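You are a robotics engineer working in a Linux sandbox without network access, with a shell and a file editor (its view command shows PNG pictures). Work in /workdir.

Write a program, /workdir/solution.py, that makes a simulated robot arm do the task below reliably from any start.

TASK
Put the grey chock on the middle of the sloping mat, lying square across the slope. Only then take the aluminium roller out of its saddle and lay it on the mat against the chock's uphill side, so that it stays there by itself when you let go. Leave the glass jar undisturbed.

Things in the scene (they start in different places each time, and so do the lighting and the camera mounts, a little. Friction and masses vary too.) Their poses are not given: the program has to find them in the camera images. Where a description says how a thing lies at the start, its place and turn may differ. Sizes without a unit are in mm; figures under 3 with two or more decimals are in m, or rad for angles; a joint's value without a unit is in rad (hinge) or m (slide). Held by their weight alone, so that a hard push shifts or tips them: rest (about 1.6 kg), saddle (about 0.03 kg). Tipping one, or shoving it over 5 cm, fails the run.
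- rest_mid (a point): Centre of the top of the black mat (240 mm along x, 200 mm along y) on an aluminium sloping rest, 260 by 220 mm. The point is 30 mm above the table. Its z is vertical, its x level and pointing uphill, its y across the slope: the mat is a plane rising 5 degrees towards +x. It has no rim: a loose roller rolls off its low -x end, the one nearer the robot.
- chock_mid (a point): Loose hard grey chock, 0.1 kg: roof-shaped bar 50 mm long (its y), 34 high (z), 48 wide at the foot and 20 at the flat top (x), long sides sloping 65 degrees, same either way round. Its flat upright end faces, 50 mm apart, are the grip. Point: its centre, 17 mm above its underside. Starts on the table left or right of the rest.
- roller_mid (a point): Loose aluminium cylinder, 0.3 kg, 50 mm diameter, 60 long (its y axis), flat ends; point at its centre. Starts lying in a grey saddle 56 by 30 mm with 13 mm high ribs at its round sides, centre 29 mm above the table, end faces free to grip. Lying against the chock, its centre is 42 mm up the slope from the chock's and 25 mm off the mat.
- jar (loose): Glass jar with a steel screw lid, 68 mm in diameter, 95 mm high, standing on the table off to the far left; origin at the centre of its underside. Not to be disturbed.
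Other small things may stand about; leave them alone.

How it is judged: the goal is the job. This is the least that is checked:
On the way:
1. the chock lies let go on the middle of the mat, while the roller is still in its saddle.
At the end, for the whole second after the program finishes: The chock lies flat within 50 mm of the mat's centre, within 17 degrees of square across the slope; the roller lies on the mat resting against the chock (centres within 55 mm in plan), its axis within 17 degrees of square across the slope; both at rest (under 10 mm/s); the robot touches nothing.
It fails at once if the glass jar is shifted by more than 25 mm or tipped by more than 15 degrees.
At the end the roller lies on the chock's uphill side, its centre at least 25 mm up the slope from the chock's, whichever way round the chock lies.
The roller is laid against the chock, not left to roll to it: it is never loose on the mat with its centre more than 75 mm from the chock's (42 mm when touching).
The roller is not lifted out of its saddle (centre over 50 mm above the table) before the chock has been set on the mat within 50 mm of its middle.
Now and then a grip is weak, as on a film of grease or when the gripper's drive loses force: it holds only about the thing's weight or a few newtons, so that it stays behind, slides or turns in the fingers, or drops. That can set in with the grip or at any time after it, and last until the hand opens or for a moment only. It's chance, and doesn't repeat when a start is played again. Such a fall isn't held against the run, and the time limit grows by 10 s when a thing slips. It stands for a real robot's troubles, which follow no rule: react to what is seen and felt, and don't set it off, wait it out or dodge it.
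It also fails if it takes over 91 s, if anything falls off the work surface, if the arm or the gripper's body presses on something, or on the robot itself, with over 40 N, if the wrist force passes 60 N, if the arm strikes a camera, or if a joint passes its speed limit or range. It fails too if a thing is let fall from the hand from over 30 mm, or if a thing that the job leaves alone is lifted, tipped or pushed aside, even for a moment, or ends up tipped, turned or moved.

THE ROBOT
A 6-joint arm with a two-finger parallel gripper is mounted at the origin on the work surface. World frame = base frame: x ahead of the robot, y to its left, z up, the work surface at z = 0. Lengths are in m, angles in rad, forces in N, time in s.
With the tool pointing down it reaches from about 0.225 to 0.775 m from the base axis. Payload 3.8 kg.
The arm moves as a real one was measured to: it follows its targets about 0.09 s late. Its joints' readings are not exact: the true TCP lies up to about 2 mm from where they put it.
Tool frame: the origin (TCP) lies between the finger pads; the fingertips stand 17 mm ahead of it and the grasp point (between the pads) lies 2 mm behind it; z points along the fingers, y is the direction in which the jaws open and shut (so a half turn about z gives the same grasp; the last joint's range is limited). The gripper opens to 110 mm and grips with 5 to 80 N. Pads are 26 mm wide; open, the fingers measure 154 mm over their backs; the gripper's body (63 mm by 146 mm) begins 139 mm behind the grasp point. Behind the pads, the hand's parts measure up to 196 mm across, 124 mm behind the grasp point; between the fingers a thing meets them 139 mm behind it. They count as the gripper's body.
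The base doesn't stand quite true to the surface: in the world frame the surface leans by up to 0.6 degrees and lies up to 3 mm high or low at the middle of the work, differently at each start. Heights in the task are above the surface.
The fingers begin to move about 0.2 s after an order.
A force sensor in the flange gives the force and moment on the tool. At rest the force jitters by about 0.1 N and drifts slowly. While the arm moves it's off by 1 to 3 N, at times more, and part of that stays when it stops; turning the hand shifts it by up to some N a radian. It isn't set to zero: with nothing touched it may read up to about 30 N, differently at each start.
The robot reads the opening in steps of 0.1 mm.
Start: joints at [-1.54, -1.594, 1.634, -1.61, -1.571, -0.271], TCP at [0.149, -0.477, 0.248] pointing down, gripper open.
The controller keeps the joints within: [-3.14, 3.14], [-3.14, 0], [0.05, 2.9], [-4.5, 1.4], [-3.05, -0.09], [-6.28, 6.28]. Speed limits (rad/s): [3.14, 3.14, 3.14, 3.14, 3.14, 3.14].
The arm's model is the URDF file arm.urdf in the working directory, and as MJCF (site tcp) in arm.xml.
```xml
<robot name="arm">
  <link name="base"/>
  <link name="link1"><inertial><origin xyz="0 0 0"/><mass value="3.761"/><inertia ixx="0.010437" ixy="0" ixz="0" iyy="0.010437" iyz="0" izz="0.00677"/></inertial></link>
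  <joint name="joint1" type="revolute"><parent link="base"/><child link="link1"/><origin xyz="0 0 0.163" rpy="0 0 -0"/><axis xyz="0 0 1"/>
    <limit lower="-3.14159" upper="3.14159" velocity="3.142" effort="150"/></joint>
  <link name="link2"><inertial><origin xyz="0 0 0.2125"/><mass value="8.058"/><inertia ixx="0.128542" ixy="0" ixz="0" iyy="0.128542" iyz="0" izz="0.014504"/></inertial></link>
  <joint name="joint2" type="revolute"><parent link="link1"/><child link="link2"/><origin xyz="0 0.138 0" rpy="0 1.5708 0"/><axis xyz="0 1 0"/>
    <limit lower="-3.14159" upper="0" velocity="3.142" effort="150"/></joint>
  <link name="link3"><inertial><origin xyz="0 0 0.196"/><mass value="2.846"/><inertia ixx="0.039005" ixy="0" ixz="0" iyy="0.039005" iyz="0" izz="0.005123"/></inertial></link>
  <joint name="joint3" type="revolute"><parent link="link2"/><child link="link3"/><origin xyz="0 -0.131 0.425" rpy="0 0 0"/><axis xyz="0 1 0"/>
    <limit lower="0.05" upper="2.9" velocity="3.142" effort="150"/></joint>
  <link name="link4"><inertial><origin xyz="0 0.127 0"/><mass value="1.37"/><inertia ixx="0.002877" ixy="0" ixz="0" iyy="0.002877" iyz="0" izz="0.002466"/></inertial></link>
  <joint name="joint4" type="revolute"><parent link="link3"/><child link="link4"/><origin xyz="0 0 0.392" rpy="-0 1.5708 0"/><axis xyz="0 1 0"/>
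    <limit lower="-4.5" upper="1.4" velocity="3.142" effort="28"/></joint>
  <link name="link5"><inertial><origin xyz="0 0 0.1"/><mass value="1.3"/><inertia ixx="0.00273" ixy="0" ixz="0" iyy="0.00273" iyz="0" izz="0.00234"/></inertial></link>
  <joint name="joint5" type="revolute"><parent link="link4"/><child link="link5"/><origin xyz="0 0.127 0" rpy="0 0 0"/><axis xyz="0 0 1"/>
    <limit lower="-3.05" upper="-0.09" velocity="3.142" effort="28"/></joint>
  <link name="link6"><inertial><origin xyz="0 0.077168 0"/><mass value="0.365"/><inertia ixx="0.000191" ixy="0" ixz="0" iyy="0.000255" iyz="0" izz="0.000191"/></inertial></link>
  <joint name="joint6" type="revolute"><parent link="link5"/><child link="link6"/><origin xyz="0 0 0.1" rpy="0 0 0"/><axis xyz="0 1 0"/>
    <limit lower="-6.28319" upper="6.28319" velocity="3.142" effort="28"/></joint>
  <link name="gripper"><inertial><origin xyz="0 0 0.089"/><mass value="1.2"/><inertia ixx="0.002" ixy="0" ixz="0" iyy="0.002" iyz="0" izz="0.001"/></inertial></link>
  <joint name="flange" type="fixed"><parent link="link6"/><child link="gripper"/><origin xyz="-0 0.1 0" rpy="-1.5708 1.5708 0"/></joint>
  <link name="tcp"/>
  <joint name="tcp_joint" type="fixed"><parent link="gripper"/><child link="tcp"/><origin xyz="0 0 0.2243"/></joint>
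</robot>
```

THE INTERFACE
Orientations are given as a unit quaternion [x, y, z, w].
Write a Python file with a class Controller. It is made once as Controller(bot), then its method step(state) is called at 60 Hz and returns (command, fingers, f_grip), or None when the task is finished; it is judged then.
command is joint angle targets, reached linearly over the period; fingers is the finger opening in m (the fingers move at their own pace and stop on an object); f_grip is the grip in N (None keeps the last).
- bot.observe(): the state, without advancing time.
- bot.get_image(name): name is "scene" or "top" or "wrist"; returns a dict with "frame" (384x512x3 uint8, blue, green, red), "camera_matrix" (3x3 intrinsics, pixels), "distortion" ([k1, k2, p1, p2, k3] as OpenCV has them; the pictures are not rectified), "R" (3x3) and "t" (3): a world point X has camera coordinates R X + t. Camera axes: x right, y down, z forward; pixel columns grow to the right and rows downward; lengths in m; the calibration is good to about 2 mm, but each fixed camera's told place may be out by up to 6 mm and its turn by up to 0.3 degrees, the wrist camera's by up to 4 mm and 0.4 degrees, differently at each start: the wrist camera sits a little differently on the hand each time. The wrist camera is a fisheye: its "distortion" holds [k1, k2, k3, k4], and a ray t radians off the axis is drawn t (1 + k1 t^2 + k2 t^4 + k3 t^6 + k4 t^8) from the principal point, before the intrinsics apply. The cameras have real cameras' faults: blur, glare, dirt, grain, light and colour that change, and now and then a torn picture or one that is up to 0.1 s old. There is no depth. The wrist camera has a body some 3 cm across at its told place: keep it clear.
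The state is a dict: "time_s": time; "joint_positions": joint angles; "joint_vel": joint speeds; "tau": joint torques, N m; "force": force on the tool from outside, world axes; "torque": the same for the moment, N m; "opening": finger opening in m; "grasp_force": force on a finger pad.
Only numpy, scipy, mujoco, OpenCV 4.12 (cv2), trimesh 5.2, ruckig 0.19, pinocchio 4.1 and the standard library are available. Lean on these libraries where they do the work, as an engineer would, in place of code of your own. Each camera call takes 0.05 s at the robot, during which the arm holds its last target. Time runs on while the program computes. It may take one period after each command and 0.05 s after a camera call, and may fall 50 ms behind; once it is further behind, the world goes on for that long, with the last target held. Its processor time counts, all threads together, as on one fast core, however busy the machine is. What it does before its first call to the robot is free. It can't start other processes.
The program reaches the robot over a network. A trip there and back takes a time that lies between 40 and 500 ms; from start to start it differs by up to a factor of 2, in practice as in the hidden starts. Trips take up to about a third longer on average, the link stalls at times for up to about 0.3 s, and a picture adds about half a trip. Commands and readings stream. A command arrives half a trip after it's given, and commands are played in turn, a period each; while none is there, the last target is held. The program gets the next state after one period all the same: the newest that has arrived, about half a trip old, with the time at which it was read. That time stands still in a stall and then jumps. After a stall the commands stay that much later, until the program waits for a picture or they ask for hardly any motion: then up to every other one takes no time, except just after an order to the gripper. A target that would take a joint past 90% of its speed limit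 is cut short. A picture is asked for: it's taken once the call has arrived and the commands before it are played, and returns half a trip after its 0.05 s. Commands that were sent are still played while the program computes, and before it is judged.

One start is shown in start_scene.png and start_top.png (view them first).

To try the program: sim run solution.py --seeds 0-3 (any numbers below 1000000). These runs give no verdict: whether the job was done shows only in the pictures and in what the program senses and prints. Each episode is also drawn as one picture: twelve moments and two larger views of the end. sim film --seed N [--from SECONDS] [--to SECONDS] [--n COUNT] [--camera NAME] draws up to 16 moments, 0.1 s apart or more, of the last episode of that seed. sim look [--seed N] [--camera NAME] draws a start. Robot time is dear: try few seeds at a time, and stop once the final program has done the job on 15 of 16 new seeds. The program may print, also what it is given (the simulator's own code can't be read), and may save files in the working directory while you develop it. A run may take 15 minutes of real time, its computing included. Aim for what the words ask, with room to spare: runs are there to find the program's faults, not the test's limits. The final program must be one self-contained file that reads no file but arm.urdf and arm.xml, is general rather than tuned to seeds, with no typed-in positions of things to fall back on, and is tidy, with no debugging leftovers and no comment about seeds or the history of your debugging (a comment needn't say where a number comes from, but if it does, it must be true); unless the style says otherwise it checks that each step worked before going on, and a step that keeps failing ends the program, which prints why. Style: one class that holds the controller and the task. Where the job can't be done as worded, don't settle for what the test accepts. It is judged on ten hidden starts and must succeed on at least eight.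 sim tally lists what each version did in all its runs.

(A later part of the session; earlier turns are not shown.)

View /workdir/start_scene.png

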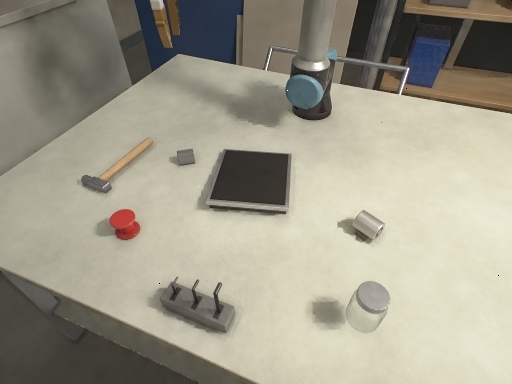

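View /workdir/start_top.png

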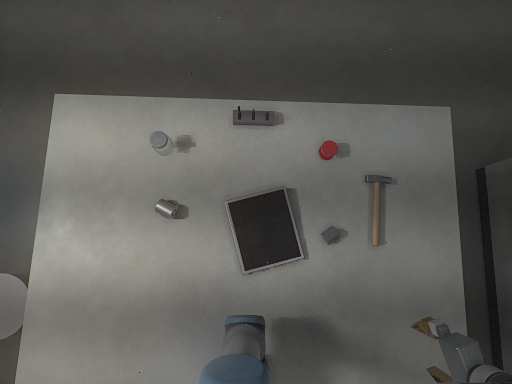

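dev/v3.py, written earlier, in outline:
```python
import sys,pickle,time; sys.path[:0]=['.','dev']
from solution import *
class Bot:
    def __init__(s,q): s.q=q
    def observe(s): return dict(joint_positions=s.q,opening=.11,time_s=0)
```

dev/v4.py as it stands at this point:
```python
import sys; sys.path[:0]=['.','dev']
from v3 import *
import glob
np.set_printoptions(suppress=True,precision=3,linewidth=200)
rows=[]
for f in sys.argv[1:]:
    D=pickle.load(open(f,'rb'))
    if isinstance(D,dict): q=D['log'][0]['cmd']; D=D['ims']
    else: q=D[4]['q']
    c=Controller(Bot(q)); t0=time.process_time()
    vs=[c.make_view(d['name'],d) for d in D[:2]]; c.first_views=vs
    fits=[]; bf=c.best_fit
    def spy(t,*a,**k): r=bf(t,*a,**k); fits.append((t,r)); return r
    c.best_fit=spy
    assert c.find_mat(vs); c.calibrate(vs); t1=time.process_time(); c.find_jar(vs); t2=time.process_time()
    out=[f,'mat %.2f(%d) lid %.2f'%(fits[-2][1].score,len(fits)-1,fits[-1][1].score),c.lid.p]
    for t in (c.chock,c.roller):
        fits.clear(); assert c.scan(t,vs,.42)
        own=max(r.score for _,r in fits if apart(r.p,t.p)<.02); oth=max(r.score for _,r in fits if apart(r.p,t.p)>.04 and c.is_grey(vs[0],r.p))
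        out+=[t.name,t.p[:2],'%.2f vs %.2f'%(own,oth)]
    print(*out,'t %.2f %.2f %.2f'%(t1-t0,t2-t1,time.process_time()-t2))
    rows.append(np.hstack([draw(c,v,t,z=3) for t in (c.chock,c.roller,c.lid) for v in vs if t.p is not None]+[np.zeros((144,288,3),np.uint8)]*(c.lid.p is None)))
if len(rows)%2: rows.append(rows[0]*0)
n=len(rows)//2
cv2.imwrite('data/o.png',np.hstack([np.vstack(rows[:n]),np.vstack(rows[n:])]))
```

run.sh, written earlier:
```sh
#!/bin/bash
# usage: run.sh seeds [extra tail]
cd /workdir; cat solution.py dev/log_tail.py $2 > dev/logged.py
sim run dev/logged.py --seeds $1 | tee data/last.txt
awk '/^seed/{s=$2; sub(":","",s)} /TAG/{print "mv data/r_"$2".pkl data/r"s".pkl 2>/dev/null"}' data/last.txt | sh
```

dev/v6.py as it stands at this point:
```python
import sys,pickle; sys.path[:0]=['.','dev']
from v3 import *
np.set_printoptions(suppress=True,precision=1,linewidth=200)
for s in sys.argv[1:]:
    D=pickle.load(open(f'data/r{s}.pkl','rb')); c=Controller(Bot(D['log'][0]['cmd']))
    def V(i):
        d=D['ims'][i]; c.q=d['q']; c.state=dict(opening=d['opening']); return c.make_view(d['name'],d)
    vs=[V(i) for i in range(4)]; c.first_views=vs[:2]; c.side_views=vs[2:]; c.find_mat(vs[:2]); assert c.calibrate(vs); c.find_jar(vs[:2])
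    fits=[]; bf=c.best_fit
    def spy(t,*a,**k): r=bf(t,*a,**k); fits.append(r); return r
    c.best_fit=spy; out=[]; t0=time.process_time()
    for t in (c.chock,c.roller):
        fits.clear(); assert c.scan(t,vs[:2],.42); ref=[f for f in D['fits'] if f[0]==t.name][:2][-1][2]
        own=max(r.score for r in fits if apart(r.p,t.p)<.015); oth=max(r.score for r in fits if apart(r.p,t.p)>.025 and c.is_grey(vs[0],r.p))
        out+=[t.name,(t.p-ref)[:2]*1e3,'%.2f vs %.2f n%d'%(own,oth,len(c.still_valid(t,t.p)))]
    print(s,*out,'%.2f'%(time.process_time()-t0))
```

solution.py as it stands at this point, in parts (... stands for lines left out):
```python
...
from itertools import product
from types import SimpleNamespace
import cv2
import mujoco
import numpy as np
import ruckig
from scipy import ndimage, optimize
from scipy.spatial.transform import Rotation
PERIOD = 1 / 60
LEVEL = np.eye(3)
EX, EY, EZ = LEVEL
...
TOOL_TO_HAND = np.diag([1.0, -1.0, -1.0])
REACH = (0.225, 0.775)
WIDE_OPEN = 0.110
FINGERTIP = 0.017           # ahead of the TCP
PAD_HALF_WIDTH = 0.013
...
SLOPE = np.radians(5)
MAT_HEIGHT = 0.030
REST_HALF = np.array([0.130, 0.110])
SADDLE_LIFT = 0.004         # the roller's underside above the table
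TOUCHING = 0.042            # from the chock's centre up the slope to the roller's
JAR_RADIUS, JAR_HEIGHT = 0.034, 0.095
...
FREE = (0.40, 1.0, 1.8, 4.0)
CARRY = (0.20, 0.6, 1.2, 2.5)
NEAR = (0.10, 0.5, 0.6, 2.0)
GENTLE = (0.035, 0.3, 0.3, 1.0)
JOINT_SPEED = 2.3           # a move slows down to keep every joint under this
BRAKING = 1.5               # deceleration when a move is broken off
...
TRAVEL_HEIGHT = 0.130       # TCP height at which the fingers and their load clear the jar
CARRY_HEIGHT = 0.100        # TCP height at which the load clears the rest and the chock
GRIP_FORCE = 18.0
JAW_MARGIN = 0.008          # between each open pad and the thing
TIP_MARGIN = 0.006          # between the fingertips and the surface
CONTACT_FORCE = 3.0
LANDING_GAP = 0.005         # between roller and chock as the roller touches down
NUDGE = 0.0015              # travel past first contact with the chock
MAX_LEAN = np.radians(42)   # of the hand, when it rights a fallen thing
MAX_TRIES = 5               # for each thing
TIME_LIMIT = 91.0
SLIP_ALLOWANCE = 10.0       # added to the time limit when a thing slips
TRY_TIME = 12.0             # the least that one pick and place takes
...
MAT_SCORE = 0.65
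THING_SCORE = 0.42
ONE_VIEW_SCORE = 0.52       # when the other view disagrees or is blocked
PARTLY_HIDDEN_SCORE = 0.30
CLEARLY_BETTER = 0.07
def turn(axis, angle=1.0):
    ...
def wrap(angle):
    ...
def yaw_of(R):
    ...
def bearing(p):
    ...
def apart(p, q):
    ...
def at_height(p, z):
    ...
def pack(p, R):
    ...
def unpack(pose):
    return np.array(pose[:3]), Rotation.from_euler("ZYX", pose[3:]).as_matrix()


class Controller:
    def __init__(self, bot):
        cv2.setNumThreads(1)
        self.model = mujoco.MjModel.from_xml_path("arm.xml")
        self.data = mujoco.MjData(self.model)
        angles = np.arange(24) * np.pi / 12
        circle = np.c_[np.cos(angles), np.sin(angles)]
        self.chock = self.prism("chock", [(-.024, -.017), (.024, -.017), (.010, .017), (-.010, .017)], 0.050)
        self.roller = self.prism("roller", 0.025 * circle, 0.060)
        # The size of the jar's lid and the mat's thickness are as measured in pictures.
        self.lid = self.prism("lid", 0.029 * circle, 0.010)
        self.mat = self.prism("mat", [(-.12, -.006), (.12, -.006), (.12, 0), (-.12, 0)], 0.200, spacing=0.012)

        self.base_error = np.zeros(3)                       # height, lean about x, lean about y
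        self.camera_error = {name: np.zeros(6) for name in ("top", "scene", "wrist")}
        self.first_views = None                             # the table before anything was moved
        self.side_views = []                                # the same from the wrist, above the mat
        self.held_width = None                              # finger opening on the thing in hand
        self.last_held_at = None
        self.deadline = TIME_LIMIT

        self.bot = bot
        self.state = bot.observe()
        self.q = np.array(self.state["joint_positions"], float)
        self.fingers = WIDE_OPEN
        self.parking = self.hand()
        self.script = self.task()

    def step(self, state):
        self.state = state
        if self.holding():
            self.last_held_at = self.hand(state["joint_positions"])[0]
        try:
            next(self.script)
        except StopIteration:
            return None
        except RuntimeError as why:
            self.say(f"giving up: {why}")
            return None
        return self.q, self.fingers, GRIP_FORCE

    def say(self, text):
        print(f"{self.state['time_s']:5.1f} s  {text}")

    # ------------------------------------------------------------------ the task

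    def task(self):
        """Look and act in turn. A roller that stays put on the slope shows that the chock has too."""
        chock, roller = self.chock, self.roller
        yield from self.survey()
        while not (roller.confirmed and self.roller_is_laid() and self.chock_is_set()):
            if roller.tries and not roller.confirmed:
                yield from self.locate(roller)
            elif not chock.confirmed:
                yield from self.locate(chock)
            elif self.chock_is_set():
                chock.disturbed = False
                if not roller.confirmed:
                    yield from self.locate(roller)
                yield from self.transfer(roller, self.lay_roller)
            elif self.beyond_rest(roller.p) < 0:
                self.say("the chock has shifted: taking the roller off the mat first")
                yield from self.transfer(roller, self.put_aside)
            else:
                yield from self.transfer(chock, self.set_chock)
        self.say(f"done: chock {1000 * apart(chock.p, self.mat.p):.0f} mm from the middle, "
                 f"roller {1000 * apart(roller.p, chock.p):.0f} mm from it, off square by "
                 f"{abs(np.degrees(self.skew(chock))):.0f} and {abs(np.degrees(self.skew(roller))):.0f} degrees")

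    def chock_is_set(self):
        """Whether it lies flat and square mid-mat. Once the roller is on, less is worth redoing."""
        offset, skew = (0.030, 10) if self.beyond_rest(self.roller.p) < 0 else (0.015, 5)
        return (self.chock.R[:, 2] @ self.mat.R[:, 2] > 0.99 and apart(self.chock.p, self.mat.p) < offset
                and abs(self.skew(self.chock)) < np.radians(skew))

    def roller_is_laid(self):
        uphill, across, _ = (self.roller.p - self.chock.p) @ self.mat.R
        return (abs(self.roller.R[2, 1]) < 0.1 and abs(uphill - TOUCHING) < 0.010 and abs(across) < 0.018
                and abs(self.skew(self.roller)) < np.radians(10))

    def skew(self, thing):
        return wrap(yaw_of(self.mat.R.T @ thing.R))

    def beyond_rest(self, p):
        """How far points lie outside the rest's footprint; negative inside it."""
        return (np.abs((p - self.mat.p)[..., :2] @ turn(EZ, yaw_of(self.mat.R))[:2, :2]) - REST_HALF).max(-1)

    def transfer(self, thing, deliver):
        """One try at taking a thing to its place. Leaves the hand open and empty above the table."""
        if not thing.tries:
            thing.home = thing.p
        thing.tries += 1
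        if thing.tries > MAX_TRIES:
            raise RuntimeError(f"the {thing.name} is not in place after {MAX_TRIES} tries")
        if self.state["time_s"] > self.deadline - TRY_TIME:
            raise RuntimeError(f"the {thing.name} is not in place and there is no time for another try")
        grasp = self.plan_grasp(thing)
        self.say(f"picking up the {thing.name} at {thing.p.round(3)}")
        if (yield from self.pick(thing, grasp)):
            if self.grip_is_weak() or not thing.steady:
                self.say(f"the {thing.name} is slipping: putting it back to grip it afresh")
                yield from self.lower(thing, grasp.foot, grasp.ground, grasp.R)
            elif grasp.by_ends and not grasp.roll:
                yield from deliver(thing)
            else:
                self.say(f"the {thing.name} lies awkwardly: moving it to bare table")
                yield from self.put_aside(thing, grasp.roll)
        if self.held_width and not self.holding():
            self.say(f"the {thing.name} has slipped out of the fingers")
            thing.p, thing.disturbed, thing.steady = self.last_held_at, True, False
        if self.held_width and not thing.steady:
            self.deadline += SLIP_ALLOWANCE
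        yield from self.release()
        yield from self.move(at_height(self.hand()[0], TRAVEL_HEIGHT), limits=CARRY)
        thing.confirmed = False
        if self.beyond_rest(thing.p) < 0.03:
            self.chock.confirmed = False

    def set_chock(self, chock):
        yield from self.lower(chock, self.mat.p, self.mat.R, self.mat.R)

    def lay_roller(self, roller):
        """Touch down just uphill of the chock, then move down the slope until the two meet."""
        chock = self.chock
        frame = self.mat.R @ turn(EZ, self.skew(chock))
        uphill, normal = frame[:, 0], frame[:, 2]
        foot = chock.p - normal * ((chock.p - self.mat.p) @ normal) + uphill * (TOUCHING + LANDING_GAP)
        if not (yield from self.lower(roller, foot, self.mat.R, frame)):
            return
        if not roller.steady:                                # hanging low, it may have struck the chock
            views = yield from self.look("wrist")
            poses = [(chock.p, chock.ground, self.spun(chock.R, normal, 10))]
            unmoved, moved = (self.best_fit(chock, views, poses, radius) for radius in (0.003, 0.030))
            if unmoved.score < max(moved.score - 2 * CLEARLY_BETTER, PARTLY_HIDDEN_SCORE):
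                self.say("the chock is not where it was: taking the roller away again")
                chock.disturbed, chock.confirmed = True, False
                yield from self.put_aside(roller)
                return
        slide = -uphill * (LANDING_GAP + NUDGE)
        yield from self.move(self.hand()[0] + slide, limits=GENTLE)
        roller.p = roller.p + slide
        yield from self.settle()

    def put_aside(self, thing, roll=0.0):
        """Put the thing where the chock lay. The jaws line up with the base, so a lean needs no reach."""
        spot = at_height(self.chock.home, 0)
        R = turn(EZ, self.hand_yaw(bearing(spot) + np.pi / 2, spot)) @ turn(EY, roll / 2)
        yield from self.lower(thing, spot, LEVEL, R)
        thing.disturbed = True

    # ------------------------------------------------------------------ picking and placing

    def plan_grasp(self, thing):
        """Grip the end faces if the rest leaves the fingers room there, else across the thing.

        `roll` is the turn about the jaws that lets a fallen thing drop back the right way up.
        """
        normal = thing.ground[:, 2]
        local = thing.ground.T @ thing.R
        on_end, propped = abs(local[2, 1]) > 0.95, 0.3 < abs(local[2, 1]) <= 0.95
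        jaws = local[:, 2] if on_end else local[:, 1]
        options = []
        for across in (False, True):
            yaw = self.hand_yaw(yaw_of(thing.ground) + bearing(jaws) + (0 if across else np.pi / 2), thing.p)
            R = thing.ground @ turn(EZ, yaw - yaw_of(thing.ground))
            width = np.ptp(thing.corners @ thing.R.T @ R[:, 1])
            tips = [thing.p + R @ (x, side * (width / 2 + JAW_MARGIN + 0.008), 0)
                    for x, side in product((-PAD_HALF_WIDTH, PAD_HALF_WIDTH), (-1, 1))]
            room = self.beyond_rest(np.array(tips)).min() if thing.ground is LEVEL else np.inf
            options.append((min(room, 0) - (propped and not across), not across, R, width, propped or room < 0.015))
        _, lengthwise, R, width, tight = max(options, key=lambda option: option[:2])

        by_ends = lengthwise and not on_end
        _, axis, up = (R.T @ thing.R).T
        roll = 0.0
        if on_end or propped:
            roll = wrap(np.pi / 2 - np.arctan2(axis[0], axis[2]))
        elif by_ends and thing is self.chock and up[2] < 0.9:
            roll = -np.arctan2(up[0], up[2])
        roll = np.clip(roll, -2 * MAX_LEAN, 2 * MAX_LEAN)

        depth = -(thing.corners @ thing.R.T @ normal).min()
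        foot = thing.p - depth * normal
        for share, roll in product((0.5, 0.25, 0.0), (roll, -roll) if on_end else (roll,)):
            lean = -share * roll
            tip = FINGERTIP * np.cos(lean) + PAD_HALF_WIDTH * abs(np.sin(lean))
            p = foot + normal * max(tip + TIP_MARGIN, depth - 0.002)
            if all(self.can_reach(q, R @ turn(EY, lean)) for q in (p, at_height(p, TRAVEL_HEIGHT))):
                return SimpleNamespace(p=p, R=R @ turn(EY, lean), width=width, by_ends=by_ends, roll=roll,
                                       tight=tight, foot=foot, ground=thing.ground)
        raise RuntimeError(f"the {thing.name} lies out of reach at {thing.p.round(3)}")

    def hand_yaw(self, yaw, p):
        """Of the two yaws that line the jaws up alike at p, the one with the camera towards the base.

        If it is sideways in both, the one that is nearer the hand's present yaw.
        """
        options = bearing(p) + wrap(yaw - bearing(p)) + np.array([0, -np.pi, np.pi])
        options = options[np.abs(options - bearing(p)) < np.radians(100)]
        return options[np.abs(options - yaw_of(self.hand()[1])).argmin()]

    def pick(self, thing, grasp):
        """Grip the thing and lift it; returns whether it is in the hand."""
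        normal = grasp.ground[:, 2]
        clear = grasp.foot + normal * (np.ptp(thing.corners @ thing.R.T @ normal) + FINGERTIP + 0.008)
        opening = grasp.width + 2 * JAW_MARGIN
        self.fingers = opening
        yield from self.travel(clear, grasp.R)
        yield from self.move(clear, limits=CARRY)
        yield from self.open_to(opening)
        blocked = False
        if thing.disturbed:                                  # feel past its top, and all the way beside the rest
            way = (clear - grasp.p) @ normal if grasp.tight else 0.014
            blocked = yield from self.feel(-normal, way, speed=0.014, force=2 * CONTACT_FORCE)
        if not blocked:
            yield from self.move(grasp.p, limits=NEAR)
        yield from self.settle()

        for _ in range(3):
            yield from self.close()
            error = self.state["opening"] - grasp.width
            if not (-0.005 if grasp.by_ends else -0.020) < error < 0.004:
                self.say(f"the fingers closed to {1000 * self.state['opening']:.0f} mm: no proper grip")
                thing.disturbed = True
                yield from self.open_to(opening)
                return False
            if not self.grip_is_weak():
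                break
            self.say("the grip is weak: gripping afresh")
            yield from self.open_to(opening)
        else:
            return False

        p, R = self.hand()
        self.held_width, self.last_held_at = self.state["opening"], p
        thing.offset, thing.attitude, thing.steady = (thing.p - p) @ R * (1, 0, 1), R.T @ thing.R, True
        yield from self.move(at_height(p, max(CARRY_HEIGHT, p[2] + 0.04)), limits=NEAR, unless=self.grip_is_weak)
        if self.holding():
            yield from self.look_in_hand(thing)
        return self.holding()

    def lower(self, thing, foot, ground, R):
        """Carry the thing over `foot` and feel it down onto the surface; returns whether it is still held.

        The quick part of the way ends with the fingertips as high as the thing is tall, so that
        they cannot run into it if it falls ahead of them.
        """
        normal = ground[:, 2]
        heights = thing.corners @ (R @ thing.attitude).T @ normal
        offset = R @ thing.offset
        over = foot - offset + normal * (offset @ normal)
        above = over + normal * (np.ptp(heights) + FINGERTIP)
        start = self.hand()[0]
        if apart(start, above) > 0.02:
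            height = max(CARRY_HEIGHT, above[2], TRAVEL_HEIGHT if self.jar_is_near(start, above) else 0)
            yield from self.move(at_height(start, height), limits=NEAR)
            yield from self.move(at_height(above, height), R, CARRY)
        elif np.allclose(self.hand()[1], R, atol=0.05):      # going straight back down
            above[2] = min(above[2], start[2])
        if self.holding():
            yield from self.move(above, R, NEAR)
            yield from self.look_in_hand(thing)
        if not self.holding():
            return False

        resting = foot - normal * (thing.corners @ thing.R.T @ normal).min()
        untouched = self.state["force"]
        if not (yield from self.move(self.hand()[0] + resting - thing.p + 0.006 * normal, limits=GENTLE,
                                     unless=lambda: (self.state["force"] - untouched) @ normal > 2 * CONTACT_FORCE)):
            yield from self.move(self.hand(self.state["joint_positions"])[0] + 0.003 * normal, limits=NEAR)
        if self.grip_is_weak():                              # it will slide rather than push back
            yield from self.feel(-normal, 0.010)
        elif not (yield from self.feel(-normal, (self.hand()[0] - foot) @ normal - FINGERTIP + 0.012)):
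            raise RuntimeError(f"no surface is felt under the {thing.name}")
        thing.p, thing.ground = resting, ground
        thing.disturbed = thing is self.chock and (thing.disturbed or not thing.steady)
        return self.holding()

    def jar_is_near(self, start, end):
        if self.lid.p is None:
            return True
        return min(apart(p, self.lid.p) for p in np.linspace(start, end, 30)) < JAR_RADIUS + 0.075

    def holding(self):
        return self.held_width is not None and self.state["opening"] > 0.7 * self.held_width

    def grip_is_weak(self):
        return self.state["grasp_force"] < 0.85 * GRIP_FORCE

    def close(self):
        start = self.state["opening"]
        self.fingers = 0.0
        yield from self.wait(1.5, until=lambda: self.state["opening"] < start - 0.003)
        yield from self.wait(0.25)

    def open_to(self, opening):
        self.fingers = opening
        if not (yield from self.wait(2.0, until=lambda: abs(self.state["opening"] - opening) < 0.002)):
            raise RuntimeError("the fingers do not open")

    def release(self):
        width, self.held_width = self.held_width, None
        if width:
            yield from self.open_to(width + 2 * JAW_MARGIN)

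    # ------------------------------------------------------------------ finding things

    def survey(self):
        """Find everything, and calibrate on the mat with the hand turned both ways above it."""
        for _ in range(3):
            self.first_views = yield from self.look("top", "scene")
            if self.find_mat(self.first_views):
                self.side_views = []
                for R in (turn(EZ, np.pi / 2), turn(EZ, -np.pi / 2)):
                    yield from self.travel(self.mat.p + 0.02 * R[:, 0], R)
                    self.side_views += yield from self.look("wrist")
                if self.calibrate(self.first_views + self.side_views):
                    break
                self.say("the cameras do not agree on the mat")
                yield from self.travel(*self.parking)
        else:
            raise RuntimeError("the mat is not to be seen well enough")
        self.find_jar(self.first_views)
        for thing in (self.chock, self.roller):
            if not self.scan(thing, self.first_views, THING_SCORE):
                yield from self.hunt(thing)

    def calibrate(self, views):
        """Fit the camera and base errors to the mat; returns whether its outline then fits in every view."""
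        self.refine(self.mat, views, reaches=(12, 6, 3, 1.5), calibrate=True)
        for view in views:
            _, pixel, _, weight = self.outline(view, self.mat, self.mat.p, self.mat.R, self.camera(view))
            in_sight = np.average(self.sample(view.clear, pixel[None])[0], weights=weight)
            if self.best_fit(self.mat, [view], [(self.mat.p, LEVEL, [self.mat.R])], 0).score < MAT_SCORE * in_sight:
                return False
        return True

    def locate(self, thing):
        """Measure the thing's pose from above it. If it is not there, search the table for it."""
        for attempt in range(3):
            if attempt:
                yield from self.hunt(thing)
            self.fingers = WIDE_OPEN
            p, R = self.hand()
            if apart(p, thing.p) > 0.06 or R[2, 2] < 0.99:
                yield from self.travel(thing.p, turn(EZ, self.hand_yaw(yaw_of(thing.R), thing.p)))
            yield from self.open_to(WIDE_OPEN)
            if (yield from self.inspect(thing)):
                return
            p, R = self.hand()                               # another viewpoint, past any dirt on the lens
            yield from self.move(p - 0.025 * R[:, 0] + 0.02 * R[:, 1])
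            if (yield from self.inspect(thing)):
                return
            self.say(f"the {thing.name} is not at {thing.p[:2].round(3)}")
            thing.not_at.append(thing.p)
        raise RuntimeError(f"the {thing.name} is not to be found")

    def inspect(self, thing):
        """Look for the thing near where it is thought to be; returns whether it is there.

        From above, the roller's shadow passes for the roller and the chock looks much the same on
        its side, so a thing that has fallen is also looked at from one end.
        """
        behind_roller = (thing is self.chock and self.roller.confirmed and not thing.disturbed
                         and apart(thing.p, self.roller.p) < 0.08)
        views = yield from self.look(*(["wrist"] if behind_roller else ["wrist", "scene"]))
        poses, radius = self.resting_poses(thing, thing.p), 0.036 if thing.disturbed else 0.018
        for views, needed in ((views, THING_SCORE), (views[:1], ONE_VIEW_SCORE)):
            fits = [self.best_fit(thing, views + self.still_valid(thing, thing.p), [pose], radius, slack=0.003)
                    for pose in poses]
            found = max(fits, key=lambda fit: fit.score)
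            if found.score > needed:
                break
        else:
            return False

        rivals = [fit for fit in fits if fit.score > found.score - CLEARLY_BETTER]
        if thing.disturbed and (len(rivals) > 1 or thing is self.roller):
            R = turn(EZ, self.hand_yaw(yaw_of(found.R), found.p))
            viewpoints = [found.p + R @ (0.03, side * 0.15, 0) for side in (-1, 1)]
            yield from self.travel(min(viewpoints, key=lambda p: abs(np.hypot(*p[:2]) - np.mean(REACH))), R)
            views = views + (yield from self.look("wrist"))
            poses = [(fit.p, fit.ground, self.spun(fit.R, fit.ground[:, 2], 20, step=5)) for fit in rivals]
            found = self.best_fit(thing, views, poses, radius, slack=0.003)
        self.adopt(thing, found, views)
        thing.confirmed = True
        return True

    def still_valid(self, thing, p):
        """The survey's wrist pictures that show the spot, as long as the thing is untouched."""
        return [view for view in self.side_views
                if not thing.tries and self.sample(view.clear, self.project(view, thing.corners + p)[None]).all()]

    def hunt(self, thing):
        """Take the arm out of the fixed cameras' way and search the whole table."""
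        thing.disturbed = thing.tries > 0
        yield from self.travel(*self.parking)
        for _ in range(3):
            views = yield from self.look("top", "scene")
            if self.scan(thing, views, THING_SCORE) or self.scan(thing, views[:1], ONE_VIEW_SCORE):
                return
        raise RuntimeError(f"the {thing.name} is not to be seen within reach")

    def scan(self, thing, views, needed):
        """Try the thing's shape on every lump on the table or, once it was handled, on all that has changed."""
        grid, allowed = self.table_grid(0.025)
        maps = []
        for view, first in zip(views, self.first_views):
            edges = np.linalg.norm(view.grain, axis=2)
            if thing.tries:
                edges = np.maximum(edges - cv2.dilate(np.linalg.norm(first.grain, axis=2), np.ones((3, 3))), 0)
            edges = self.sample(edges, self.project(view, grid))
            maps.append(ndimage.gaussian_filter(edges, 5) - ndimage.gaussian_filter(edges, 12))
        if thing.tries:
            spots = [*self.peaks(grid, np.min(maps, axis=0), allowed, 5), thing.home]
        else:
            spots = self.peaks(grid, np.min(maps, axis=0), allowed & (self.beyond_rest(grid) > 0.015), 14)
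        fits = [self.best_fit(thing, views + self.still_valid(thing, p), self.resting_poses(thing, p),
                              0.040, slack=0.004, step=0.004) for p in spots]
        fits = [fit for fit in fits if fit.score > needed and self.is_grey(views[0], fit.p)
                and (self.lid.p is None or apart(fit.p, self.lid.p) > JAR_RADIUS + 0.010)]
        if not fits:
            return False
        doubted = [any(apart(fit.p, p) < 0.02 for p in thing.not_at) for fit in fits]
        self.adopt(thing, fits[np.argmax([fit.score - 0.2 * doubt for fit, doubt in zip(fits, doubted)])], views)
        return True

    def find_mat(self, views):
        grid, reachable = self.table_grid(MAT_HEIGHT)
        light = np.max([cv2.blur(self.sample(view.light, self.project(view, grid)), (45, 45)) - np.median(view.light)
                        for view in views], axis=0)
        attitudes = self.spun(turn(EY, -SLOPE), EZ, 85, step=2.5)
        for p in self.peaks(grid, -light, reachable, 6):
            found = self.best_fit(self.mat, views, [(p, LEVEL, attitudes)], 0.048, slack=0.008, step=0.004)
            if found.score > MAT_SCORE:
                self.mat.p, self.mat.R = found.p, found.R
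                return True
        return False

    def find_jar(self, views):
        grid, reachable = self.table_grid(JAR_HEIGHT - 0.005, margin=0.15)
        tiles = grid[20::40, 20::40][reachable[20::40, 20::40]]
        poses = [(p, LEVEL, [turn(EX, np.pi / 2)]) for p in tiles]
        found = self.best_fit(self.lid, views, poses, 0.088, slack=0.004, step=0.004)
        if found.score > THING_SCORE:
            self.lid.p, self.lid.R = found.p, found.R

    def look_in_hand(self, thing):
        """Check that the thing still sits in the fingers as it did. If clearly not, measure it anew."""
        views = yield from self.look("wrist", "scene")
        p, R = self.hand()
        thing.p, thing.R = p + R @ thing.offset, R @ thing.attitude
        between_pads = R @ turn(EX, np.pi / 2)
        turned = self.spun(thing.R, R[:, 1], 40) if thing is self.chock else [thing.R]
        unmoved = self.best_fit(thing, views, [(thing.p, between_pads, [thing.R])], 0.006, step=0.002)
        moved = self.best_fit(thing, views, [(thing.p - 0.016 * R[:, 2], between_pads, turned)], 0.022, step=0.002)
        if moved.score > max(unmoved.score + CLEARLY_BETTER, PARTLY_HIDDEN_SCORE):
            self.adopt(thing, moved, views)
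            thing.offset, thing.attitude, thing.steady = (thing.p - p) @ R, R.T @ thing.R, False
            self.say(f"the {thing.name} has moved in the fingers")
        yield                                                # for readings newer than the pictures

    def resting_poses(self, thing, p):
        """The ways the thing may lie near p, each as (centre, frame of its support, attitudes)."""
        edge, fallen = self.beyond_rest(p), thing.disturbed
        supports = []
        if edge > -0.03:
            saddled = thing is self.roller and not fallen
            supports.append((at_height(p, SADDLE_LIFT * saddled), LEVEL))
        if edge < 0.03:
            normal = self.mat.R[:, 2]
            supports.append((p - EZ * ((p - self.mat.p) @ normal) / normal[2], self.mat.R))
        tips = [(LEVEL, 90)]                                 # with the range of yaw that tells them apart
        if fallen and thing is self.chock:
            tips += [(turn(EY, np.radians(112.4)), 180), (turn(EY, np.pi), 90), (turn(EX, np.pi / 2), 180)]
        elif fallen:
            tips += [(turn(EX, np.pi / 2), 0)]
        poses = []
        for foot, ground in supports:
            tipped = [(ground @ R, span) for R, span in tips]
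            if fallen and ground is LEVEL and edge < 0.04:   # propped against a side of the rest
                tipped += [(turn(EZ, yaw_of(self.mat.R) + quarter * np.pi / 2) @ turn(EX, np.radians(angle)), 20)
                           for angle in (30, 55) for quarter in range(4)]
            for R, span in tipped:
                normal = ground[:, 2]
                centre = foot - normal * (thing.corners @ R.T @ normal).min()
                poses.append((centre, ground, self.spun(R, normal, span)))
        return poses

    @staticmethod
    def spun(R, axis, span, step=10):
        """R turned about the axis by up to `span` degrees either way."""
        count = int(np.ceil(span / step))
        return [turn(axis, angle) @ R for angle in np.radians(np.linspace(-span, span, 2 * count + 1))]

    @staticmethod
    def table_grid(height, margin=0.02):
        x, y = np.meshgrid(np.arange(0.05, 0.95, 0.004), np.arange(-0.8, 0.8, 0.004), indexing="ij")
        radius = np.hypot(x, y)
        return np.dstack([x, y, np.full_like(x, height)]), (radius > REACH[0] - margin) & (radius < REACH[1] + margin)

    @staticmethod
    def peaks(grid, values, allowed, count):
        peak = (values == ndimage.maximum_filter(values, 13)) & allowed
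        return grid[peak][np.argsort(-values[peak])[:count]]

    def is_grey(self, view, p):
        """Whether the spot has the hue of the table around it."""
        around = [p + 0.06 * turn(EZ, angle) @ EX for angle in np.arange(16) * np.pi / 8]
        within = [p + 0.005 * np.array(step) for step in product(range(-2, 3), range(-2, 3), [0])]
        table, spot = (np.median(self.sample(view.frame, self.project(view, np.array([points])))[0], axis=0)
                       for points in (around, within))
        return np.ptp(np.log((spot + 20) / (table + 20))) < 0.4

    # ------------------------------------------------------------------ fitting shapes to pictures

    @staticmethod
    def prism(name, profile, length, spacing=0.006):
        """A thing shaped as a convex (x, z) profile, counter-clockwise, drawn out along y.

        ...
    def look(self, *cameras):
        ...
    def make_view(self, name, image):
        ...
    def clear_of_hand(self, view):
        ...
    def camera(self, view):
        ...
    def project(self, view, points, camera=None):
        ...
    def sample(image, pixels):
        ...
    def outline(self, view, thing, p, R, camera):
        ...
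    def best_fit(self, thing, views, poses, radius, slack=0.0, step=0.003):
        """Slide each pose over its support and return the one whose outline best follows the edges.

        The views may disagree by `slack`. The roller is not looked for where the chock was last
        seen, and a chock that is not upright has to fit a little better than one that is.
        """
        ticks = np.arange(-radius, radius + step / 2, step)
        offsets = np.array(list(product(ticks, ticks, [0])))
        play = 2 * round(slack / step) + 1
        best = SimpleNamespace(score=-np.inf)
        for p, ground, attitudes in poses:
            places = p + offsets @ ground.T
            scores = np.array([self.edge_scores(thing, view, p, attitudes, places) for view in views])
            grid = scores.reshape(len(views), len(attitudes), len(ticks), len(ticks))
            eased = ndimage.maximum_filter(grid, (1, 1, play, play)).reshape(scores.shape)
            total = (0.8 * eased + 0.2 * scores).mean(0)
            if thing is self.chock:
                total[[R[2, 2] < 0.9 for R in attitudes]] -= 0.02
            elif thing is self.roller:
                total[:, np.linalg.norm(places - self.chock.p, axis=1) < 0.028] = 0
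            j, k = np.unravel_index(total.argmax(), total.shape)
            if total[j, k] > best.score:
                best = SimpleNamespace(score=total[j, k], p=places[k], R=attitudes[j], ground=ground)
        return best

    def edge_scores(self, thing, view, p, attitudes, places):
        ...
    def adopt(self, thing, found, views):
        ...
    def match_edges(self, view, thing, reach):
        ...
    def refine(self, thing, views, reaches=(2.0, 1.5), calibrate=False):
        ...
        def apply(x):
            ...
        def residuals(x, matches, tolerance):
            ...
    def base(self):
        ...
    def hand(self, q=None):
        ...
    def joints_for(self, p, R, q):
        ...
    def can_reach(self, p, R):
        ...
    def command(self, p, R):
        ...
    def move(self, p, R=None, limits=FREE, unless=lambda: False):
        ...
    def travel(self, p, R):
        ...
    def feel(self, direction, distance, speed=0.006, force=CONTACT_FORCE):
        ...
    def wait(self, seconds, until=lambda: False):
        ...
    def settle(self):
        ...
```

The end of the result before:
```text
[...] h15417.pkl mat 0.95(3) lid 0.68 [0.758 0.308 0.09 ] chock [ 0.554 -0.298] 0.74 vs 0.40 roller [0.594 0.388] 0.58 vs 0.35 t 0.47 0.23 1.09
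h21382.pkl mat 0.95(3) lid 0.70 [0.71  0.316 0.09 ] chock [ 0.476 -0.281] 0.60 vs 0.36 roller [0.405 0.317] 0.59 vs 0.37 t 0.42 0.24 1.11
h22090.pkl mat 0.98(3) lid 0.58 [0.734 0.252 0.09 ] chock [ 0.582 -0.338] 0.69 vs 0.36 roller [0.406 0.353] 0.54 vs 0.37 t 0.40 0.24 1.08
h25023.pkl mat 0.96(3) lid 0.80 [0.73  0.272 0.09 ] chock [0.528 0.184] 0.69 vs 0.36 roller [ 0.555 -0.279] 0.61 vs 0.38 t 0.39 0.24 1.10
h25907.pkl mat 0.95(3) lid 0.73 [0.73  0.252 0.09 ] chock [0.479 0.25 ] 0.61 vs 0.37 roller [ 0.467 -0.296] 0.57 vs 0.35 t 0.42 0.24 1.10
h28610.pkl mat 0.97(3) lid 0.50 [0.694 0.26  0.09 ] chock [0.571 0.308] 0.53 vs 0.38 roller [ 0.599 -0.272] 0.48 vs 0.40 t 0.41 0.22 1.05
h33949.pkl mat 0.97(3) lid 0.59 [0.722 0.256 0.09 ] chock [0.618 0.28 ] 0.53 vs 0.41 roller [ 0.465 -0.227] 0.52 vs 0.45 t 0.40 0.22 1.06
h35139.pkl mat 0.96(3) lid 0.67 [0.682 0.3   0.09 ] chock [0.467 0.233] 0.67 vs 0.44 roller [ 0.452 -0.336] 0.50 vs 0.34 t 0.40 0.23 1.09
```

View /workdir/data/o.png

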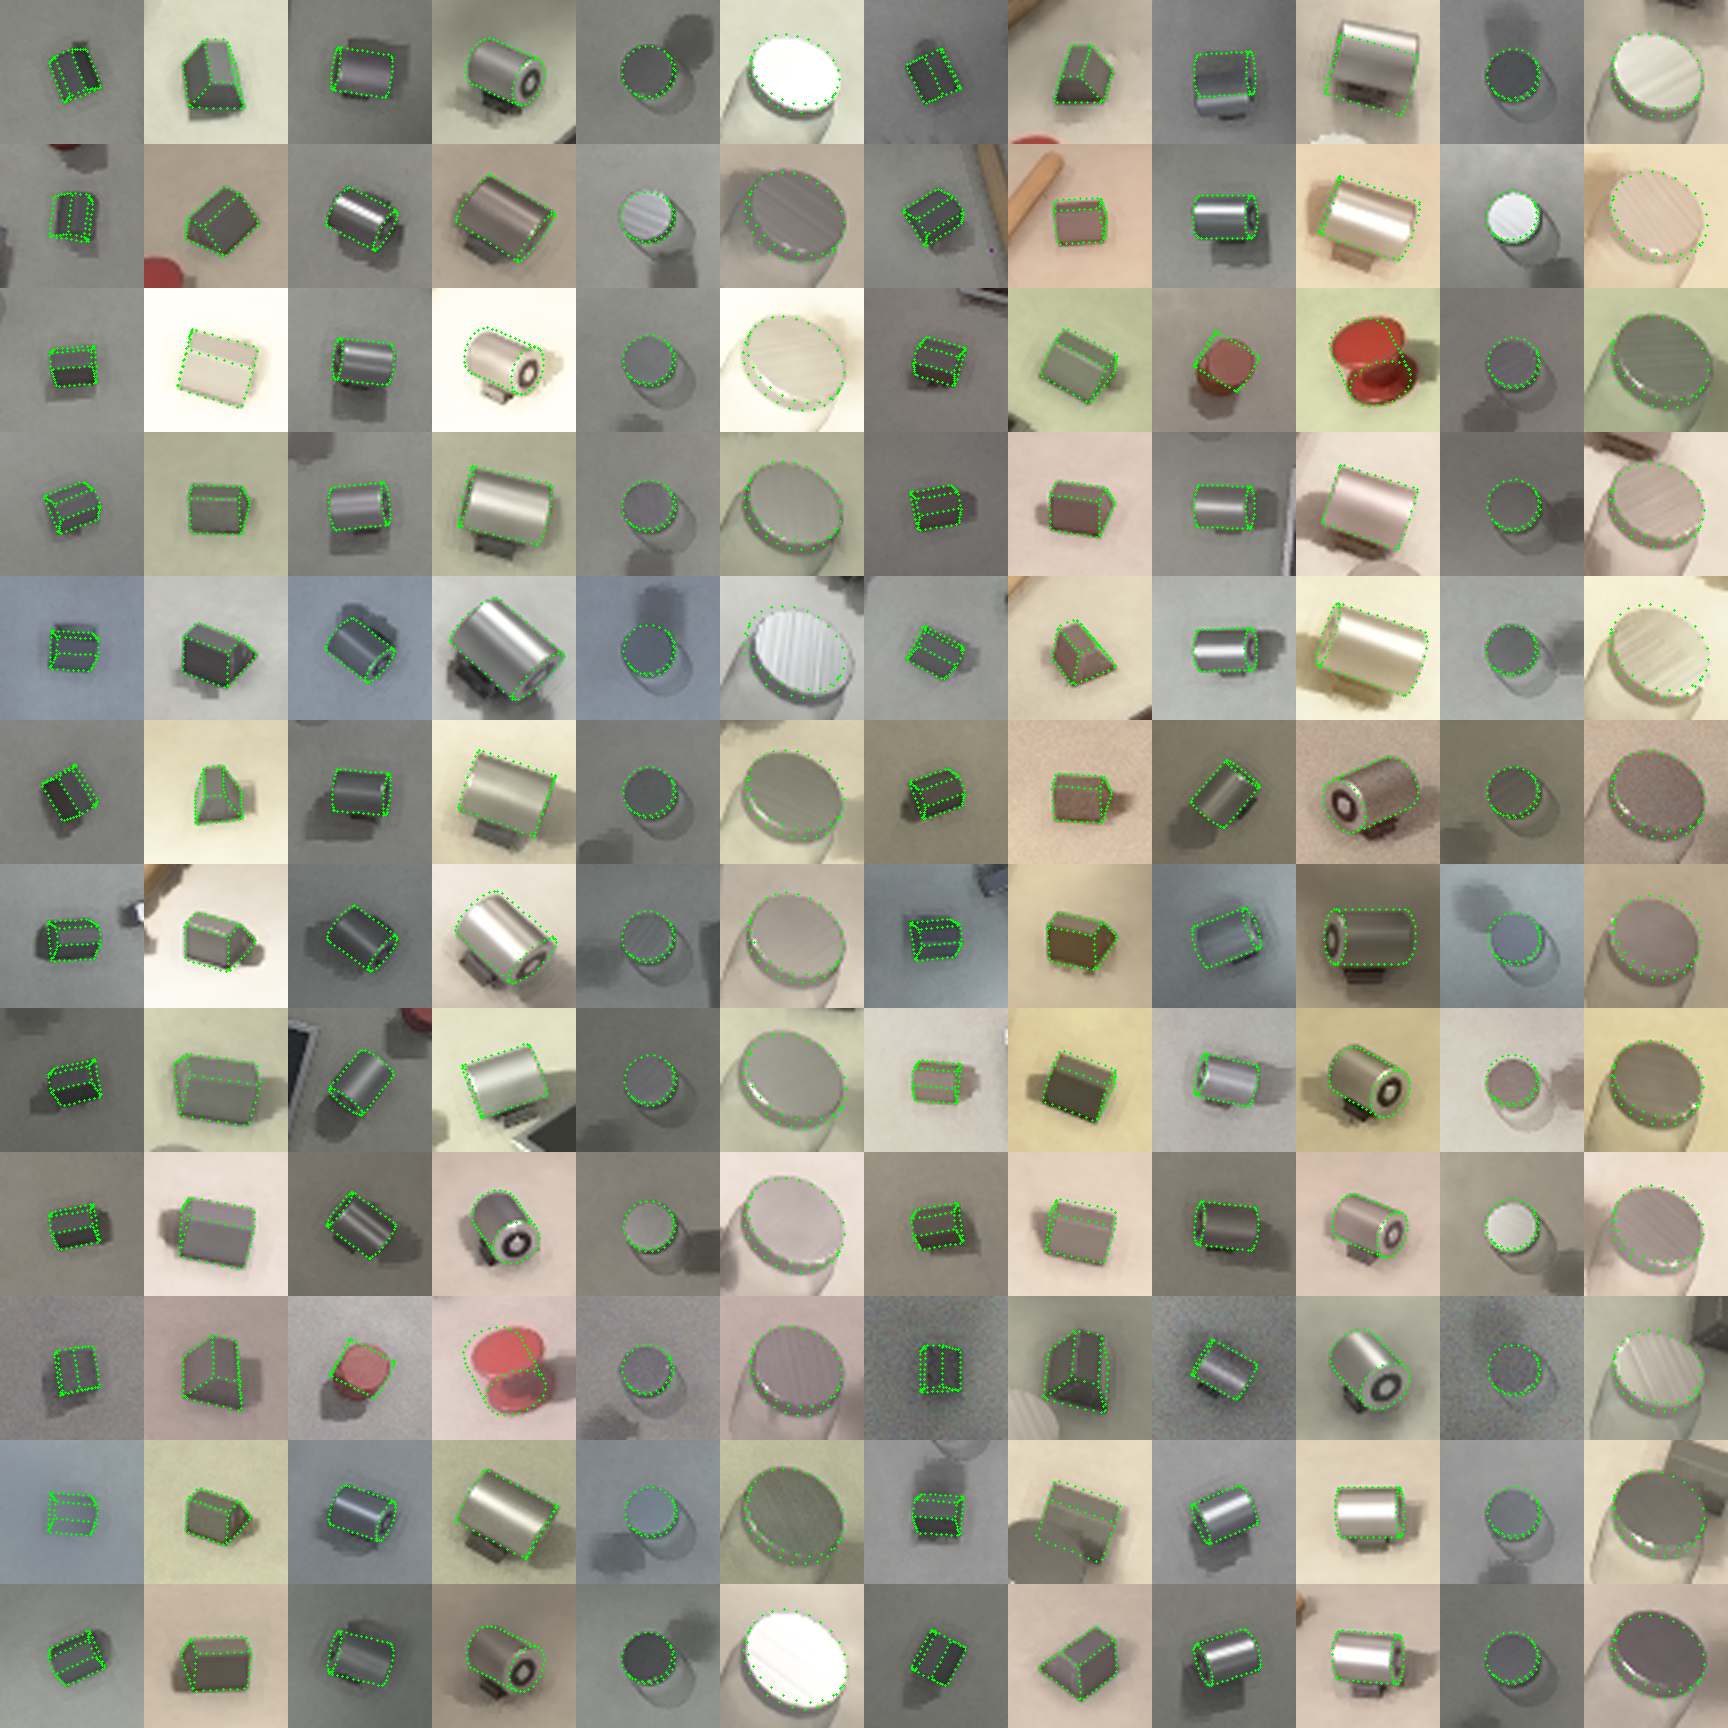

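```bash
cd /workdir; cat > dev/col.py <<'E'
import sys,pickle,glob; sys.path[:0]=['.','dev']
from v3 import *
np.set_printoptions(suppress=True,precision=2,linewidth=200)
def hue(c,view,p):
    around = [p + 0.06 * turn(EZ, angle) @ EX for angle in np.arange(16) * np.pi / 8]
    within = [p + 0.005 * np.array(step) for step in product(range(-2, 3), range(-2, 3), [0])]
    table, spot = (np.median(c.sample(view.frame, c.project(view, np.array([points])))[0], axis=0) for points in (around, within))
    return np.ptp(np.log((spot + 20) / (table + 20)))
G=[];K=[]
for f in sorted(glob.glob('data/h*.pkl')+glob.glob('data/g?.pkl')+glob.glob('data/r1?.pkl')+glob.glob('data/r10?.pkl')):
    D=pickle.load(open(f,'rb'))
    if isinstance(D,dict): q=D['log'][0]['cmd']; D=D['ims']
    else: q=D[4]['q']
    c=Controller(Bot(q)); vs=[c.make_view(d['name'],d) for d in D[:2]]; c.first_views=vs
    fits=[]; bf=c.best_fit
    def spy(t,*a,**k): r=bf(t,*a,**k); fits.append(r); return r
    c.find_mat(vs); c.calibrate(vs); c.find_jar(vs); c.is_grey=lambda v,p: not (p[0]>.68 and p[1]<-.2)
    c.scan(c.chock,vs,.42); c.best_fit=spy; c.scan(c.roller,vs,.42)
    for t in (c.chock,c.roller): G.append([hue(c,v,t.p) for v in vs])
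    rest=[r for r in fits if apart(r.p,c.roller.p)>.03]
    for r in rest:
        if not c.is_grey(0,r.p) and r.score>.38: K.append([hue(c,v,r.p) for v in vs]+[r.score])
    o=max((r for r in rest if c.is_grey(0,r.p)),key=lambda r:r.score); own=max(r.score for r in fits if apart(r.p,c.roller.p)<.02)
    if own-o.score<.12: print(f,'%.2f %.2f'%(own,o.score),'d roller %.3f d chock %.3f d jar %.3f'%(apart(o.p,c.roller.p),apart(o.p,c.chock.p),apart(o.p,c.lid.p)),o.p)
G=np.array(G);K=np.array(K)
print('grey',np.sort(G[:,0])[-4:],np.sort(G[:,1])[-4:],np.sort(G.mean(1))[-4:]); print('knob',np.sort(K[:,0])[:4],np.sort(K[:,1])[:4],np.sort(K[:,:2].mean(1))[:4],len(K))
E
OMP_NUM_THREADS=1 python dev/col.py
```

```text
data/h10706.pkl 0.51 0.43 d roller 0.525 d chock 0.026 d jar 0.332 [0.46 0.22 0.03]
data/h28610.pkl 0.48 0.40 d roller 0.377 d chock 0.524 d jar 0.573 [ 0.26 -0.11  0.03]
data/h33949.pkl 0.52 0.45 d roller 0.538 d chock 0.028 d jar 0.080 [0.65 0.28 0.03]
grey [0.07 0.07 0.08 0.09] [0.19 0.22 0.24 0.24] [0.13 0.14 0.14 0.16]
knob [0.21 0.33 0.35 0.37] [0.48 0.55 0.61 0.61] [0.4  0.41 0.54 0.54] 33
```

```bash
cd /workdir; python - <<'E'
s=open('solution.py').read()
def rep(a,b):
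    global s
    assert s.count(a)==1,(s.count(a),a)
    s=s.replace(a,b)
a=s.index("    def is_grey(self"); b=s.index("    # ------------------------------------------------------------------ fitting")
s=s[:a]+'''    def is_grey(self, views, p):
        """Whether the spot has the hue of the table around it."""
        around = [p + 0.06 * turn(EZ, angle) @ EX for angle in np.arange(16) * np.pi / 8]
        within = [p + 0.005 * np.array(step) for step in product(range(-2, 3), range(-2, 3), [0])]
        tints = []
        for view in views:
            table, spot = (np.median(self.sample(view.frame, self.project(view, np.array([points])))[0], axis=0)
                           for points in (around, within))
            tints.append(np.ptp(np.log((spot + 20) / (table + 20))))
        return np.mean(tints) < 0.27

'''+s[b:]
rep("self.is_grey(views[0], fit.p)","self.is_grey(views, fit.p)")
rep("axis=1) < 0.028] = 0","axis=1) < (0.028 if self.chock.tries else 0.06)] = 0")
open('solution.py','w').write(s)
E
sed -i 's/c.is_grey(vs\[0\],/c.is_grey(vs[:2],/' dev/v4.py dev/v6.py
OMP_NUM_THREADS=1 python dev/v4.py data/h*.pkl | cut -c45-125; awk 'length>120' solution.py; dev/run.sh 102,103
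```

```text
0.308 0.09 ] chock [0.524 0.196] 0.73 vs 0.41 roller [ 0.516 -0.231] 0.53 vs 0.35
0.344 0.09 ] chock [ 0.593 -0.289] 0.72 vs 0.40 roller [0.463 0.346] 0.52 vs 0.38
0.356 0.09 ] chock [0.658 0.233] 0.67 vs 0.39 roller [ 0.533 -0.296] 0.62 vs 0.35
0.32  0.09 ] chock [ 0.497 -0.272] 0.71 vs 0.43 roller [0.56  0.272] 0.61 vs 0.35
0.316 0.09 ] chock [ 0.626 -0.274] 0.69 vs 0.40 roller [0.559 0.366] 0.60 vs 0.44
0.288 0.09 ] chock [ 0.417 -0.271] 0.71 vs 0.41 roller [0.582 0.216] 0.56 vs 0.34
0.276 0.09 ] chock [ 0.549 -0.366] 0.65 vs 0.40 roller [0.484 0.315] 0.51 vs 0.33
0.344 0.09 ] chock [0.57  0.364] 0.67 vs 0.40 roller [ 0.601 -0.208] 0.53 vs 0.35
0.296 0.09 ] chock [0.602 0.242] 0.59 vs 0.39 roller [ 0.453 -0.278] 0.65 vs 0.36
0.232 0.09 ] chock [0.423 0.355] 0.57 vs 0.40 roller [ 0.459 -0.372] 0.47 vs 0.34
0.308 0.09 ] chock [ 0.462 -0.256] 0.58 vs 0.45 roller [0.522 0.36 ] 0.57 vs 0.37
0.312 0.09 ] chock [0.436 0.229] 0.69 vs 0.35 roller [ 0.461 -0.301] 0.51 vs 0.35
0.26  0.09 ] chock [ 0.557 -0.348] 0.70 vs 0.39 roller [0.58  0.265] 0.63 vs 0.34
0.296 0.09 ] chock [ 0.443 -0.374] 0.72 vs 0.43 roller [0.527 0.349] 0.58 vs 0.34
0.296 0.09 ] chock [0.475 0.22 ] 0.60 vs 0.41 roller [ 0.603 -0.295] 0.49 vs 0.34
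0.284 0.09 ] chock [ 0.557 -0.176] 0.73 vs 0.40 roller [0.615 0.26 ] 0.51 vs 0.33
0.308 0.09 ] chock [ 0.554 -0.298] 0.74 vs 0.40 roller [0.594 0.388] 0.58 vs 0.35
0.316 0.09 ] chock [ 0.476 -0.281] 0.60 vs 0.36 roller [0.405 0.317] 0.59 vs 0.30
0.252 0.09 ] chock [ 0.582 -0.338] 0.69 vs 0.36 roller [0.406 0.353] 0.54 vs 0.32
0.272 0.09 ] chock [0.528 0.184] 0.69 vs 0.36 roller [ 0.555 -0.279] 0.61 vs 0.38
0.252 0.09 ] chock [0.479 0.25 ] 0.61 vs 0.37 roller [ 0.467 -0.296] 0.57 vs 0.35
0.26  0.09 ] chock [0.571 0.308] 0.53 vs 0.38 roller [ 0.599 -0.272] 0.48 vs 0.40
0.256 0.09 ] chock [0.618 0.28 ] 0.53 vs 0.41 roller [ 0.465 -0.227] 0.52 vs 0.35
0.3   0.09 ] chock [0.467 0.233] 0.67 vs 0.44 roller [ 0.452 -0.336] 0.50 vs 0.34
seed 102: ran (37.83 s, 1.08 s of it while the program computed)
  peaks (forces smoothed over 0.04 s; joint_speed as a share of its limit): {'wrist_N': 21.65, 'joint_speed': 0.56}
  printed:
      5.5 s     [fit lid 0.72 [0.71 0.3  0.09]]
      5.5 s     [chock 0.67 [542.3 277.8  17. ] yaw -9 up [0. 0. 1.]]
      5.5 s     [roller 0.55 [ 580.6 -293.8   29. ] yaw 4 up [0. 0. 1.]]
      8.4 s     [chock 0.70 [543.3 277.3  17. ] yaw -9 up [0. 0. 1.]]
      8.4 s  picking up the chock at [0.543 0.277 0.017]
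     11.7 s     [pad force 11.1]
     11.9 s     [pad force 18.0]
     19.0 s     [feel True 3.7 of 24.0]
     21.0 s     [chock 0.66 mat[-0.9  0.3 17. ] skew 1.6 up [ 0.1 -0.   1. ]]
     23.0 s     [roller 0.53 [ 579.4 -296.7   29. ] yaw 4 up [0. 0. 1.]]
     23.0 s  picking up the roller at [ 0.579 -0.297  0.029]
     33.5 s     [feel True 3.6 of 24.0]
     36.0 s     [roller 0.54 mat[38.8  1.7 25. ] skew 2.1 up [ 0.1 -0.   1. ]]
     36.0 s  done: chock 2 mm from the middle, roller 39 mm from it, off square by 2 and 2 degrees
    TAG 01041
seed 103: ran (38.99 s, 0.93 s of it while the program computed)
  peaks (forces smoothed over 0.04 s; joint_speed as a share of its limit): {'wrist_N': 21.53, 'joint_speed': 0.73}
  printed:
      5.5 s     [fit lid 0.56 [0.734 0.336 0.09 ]]
      5.5 s     [chock 0.77 [ 462.2 -280.6   17. ] yaw 18 up [0. 0. 1.]]
      5.5 s     [roller 0.52 [600.2 350.   29. ] yaw 2 up [0. 0. 1.]]
      8.8 s     [chock 0.71 [ 461.4 -281.2   17. ] yaw 18 up [0. 0. 1.]]
      8.8 s  picking up the chock at [ 0.461 -0.281  0.017]
     19.9 s     [feel True 5.1 of 24.0]
     21.8 s     [chock 0.82 mat[-2.1 -0.4 17. ] skew 1.1 up [ 0.1 -0.   1. ]]
     23.9 s     [roller 0.53 [601.5 350.2  29. ] yaw 1 up [0. 0. 1.]]
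     23.9 s  picking up the roller at [0.601 0.35  0.029]
     34.6 s     [feel True 5.9 of 24.0]
     37.1 s     [roller 0.77 mat[37.3  0.2 25. ] skew 1.4 up [ 0.1 -0.   1. ]]
     37.1 s  done: chock 4 mm from the middle, roller 39 mm from it, off square by 1 and 1 degrees
    TAG 05830
seed 102 drawn, picture: /workdir/pics/film_69_102.png
seed 103 drawn, picture: /workdir/pics/film_69_103.png
2 run
```

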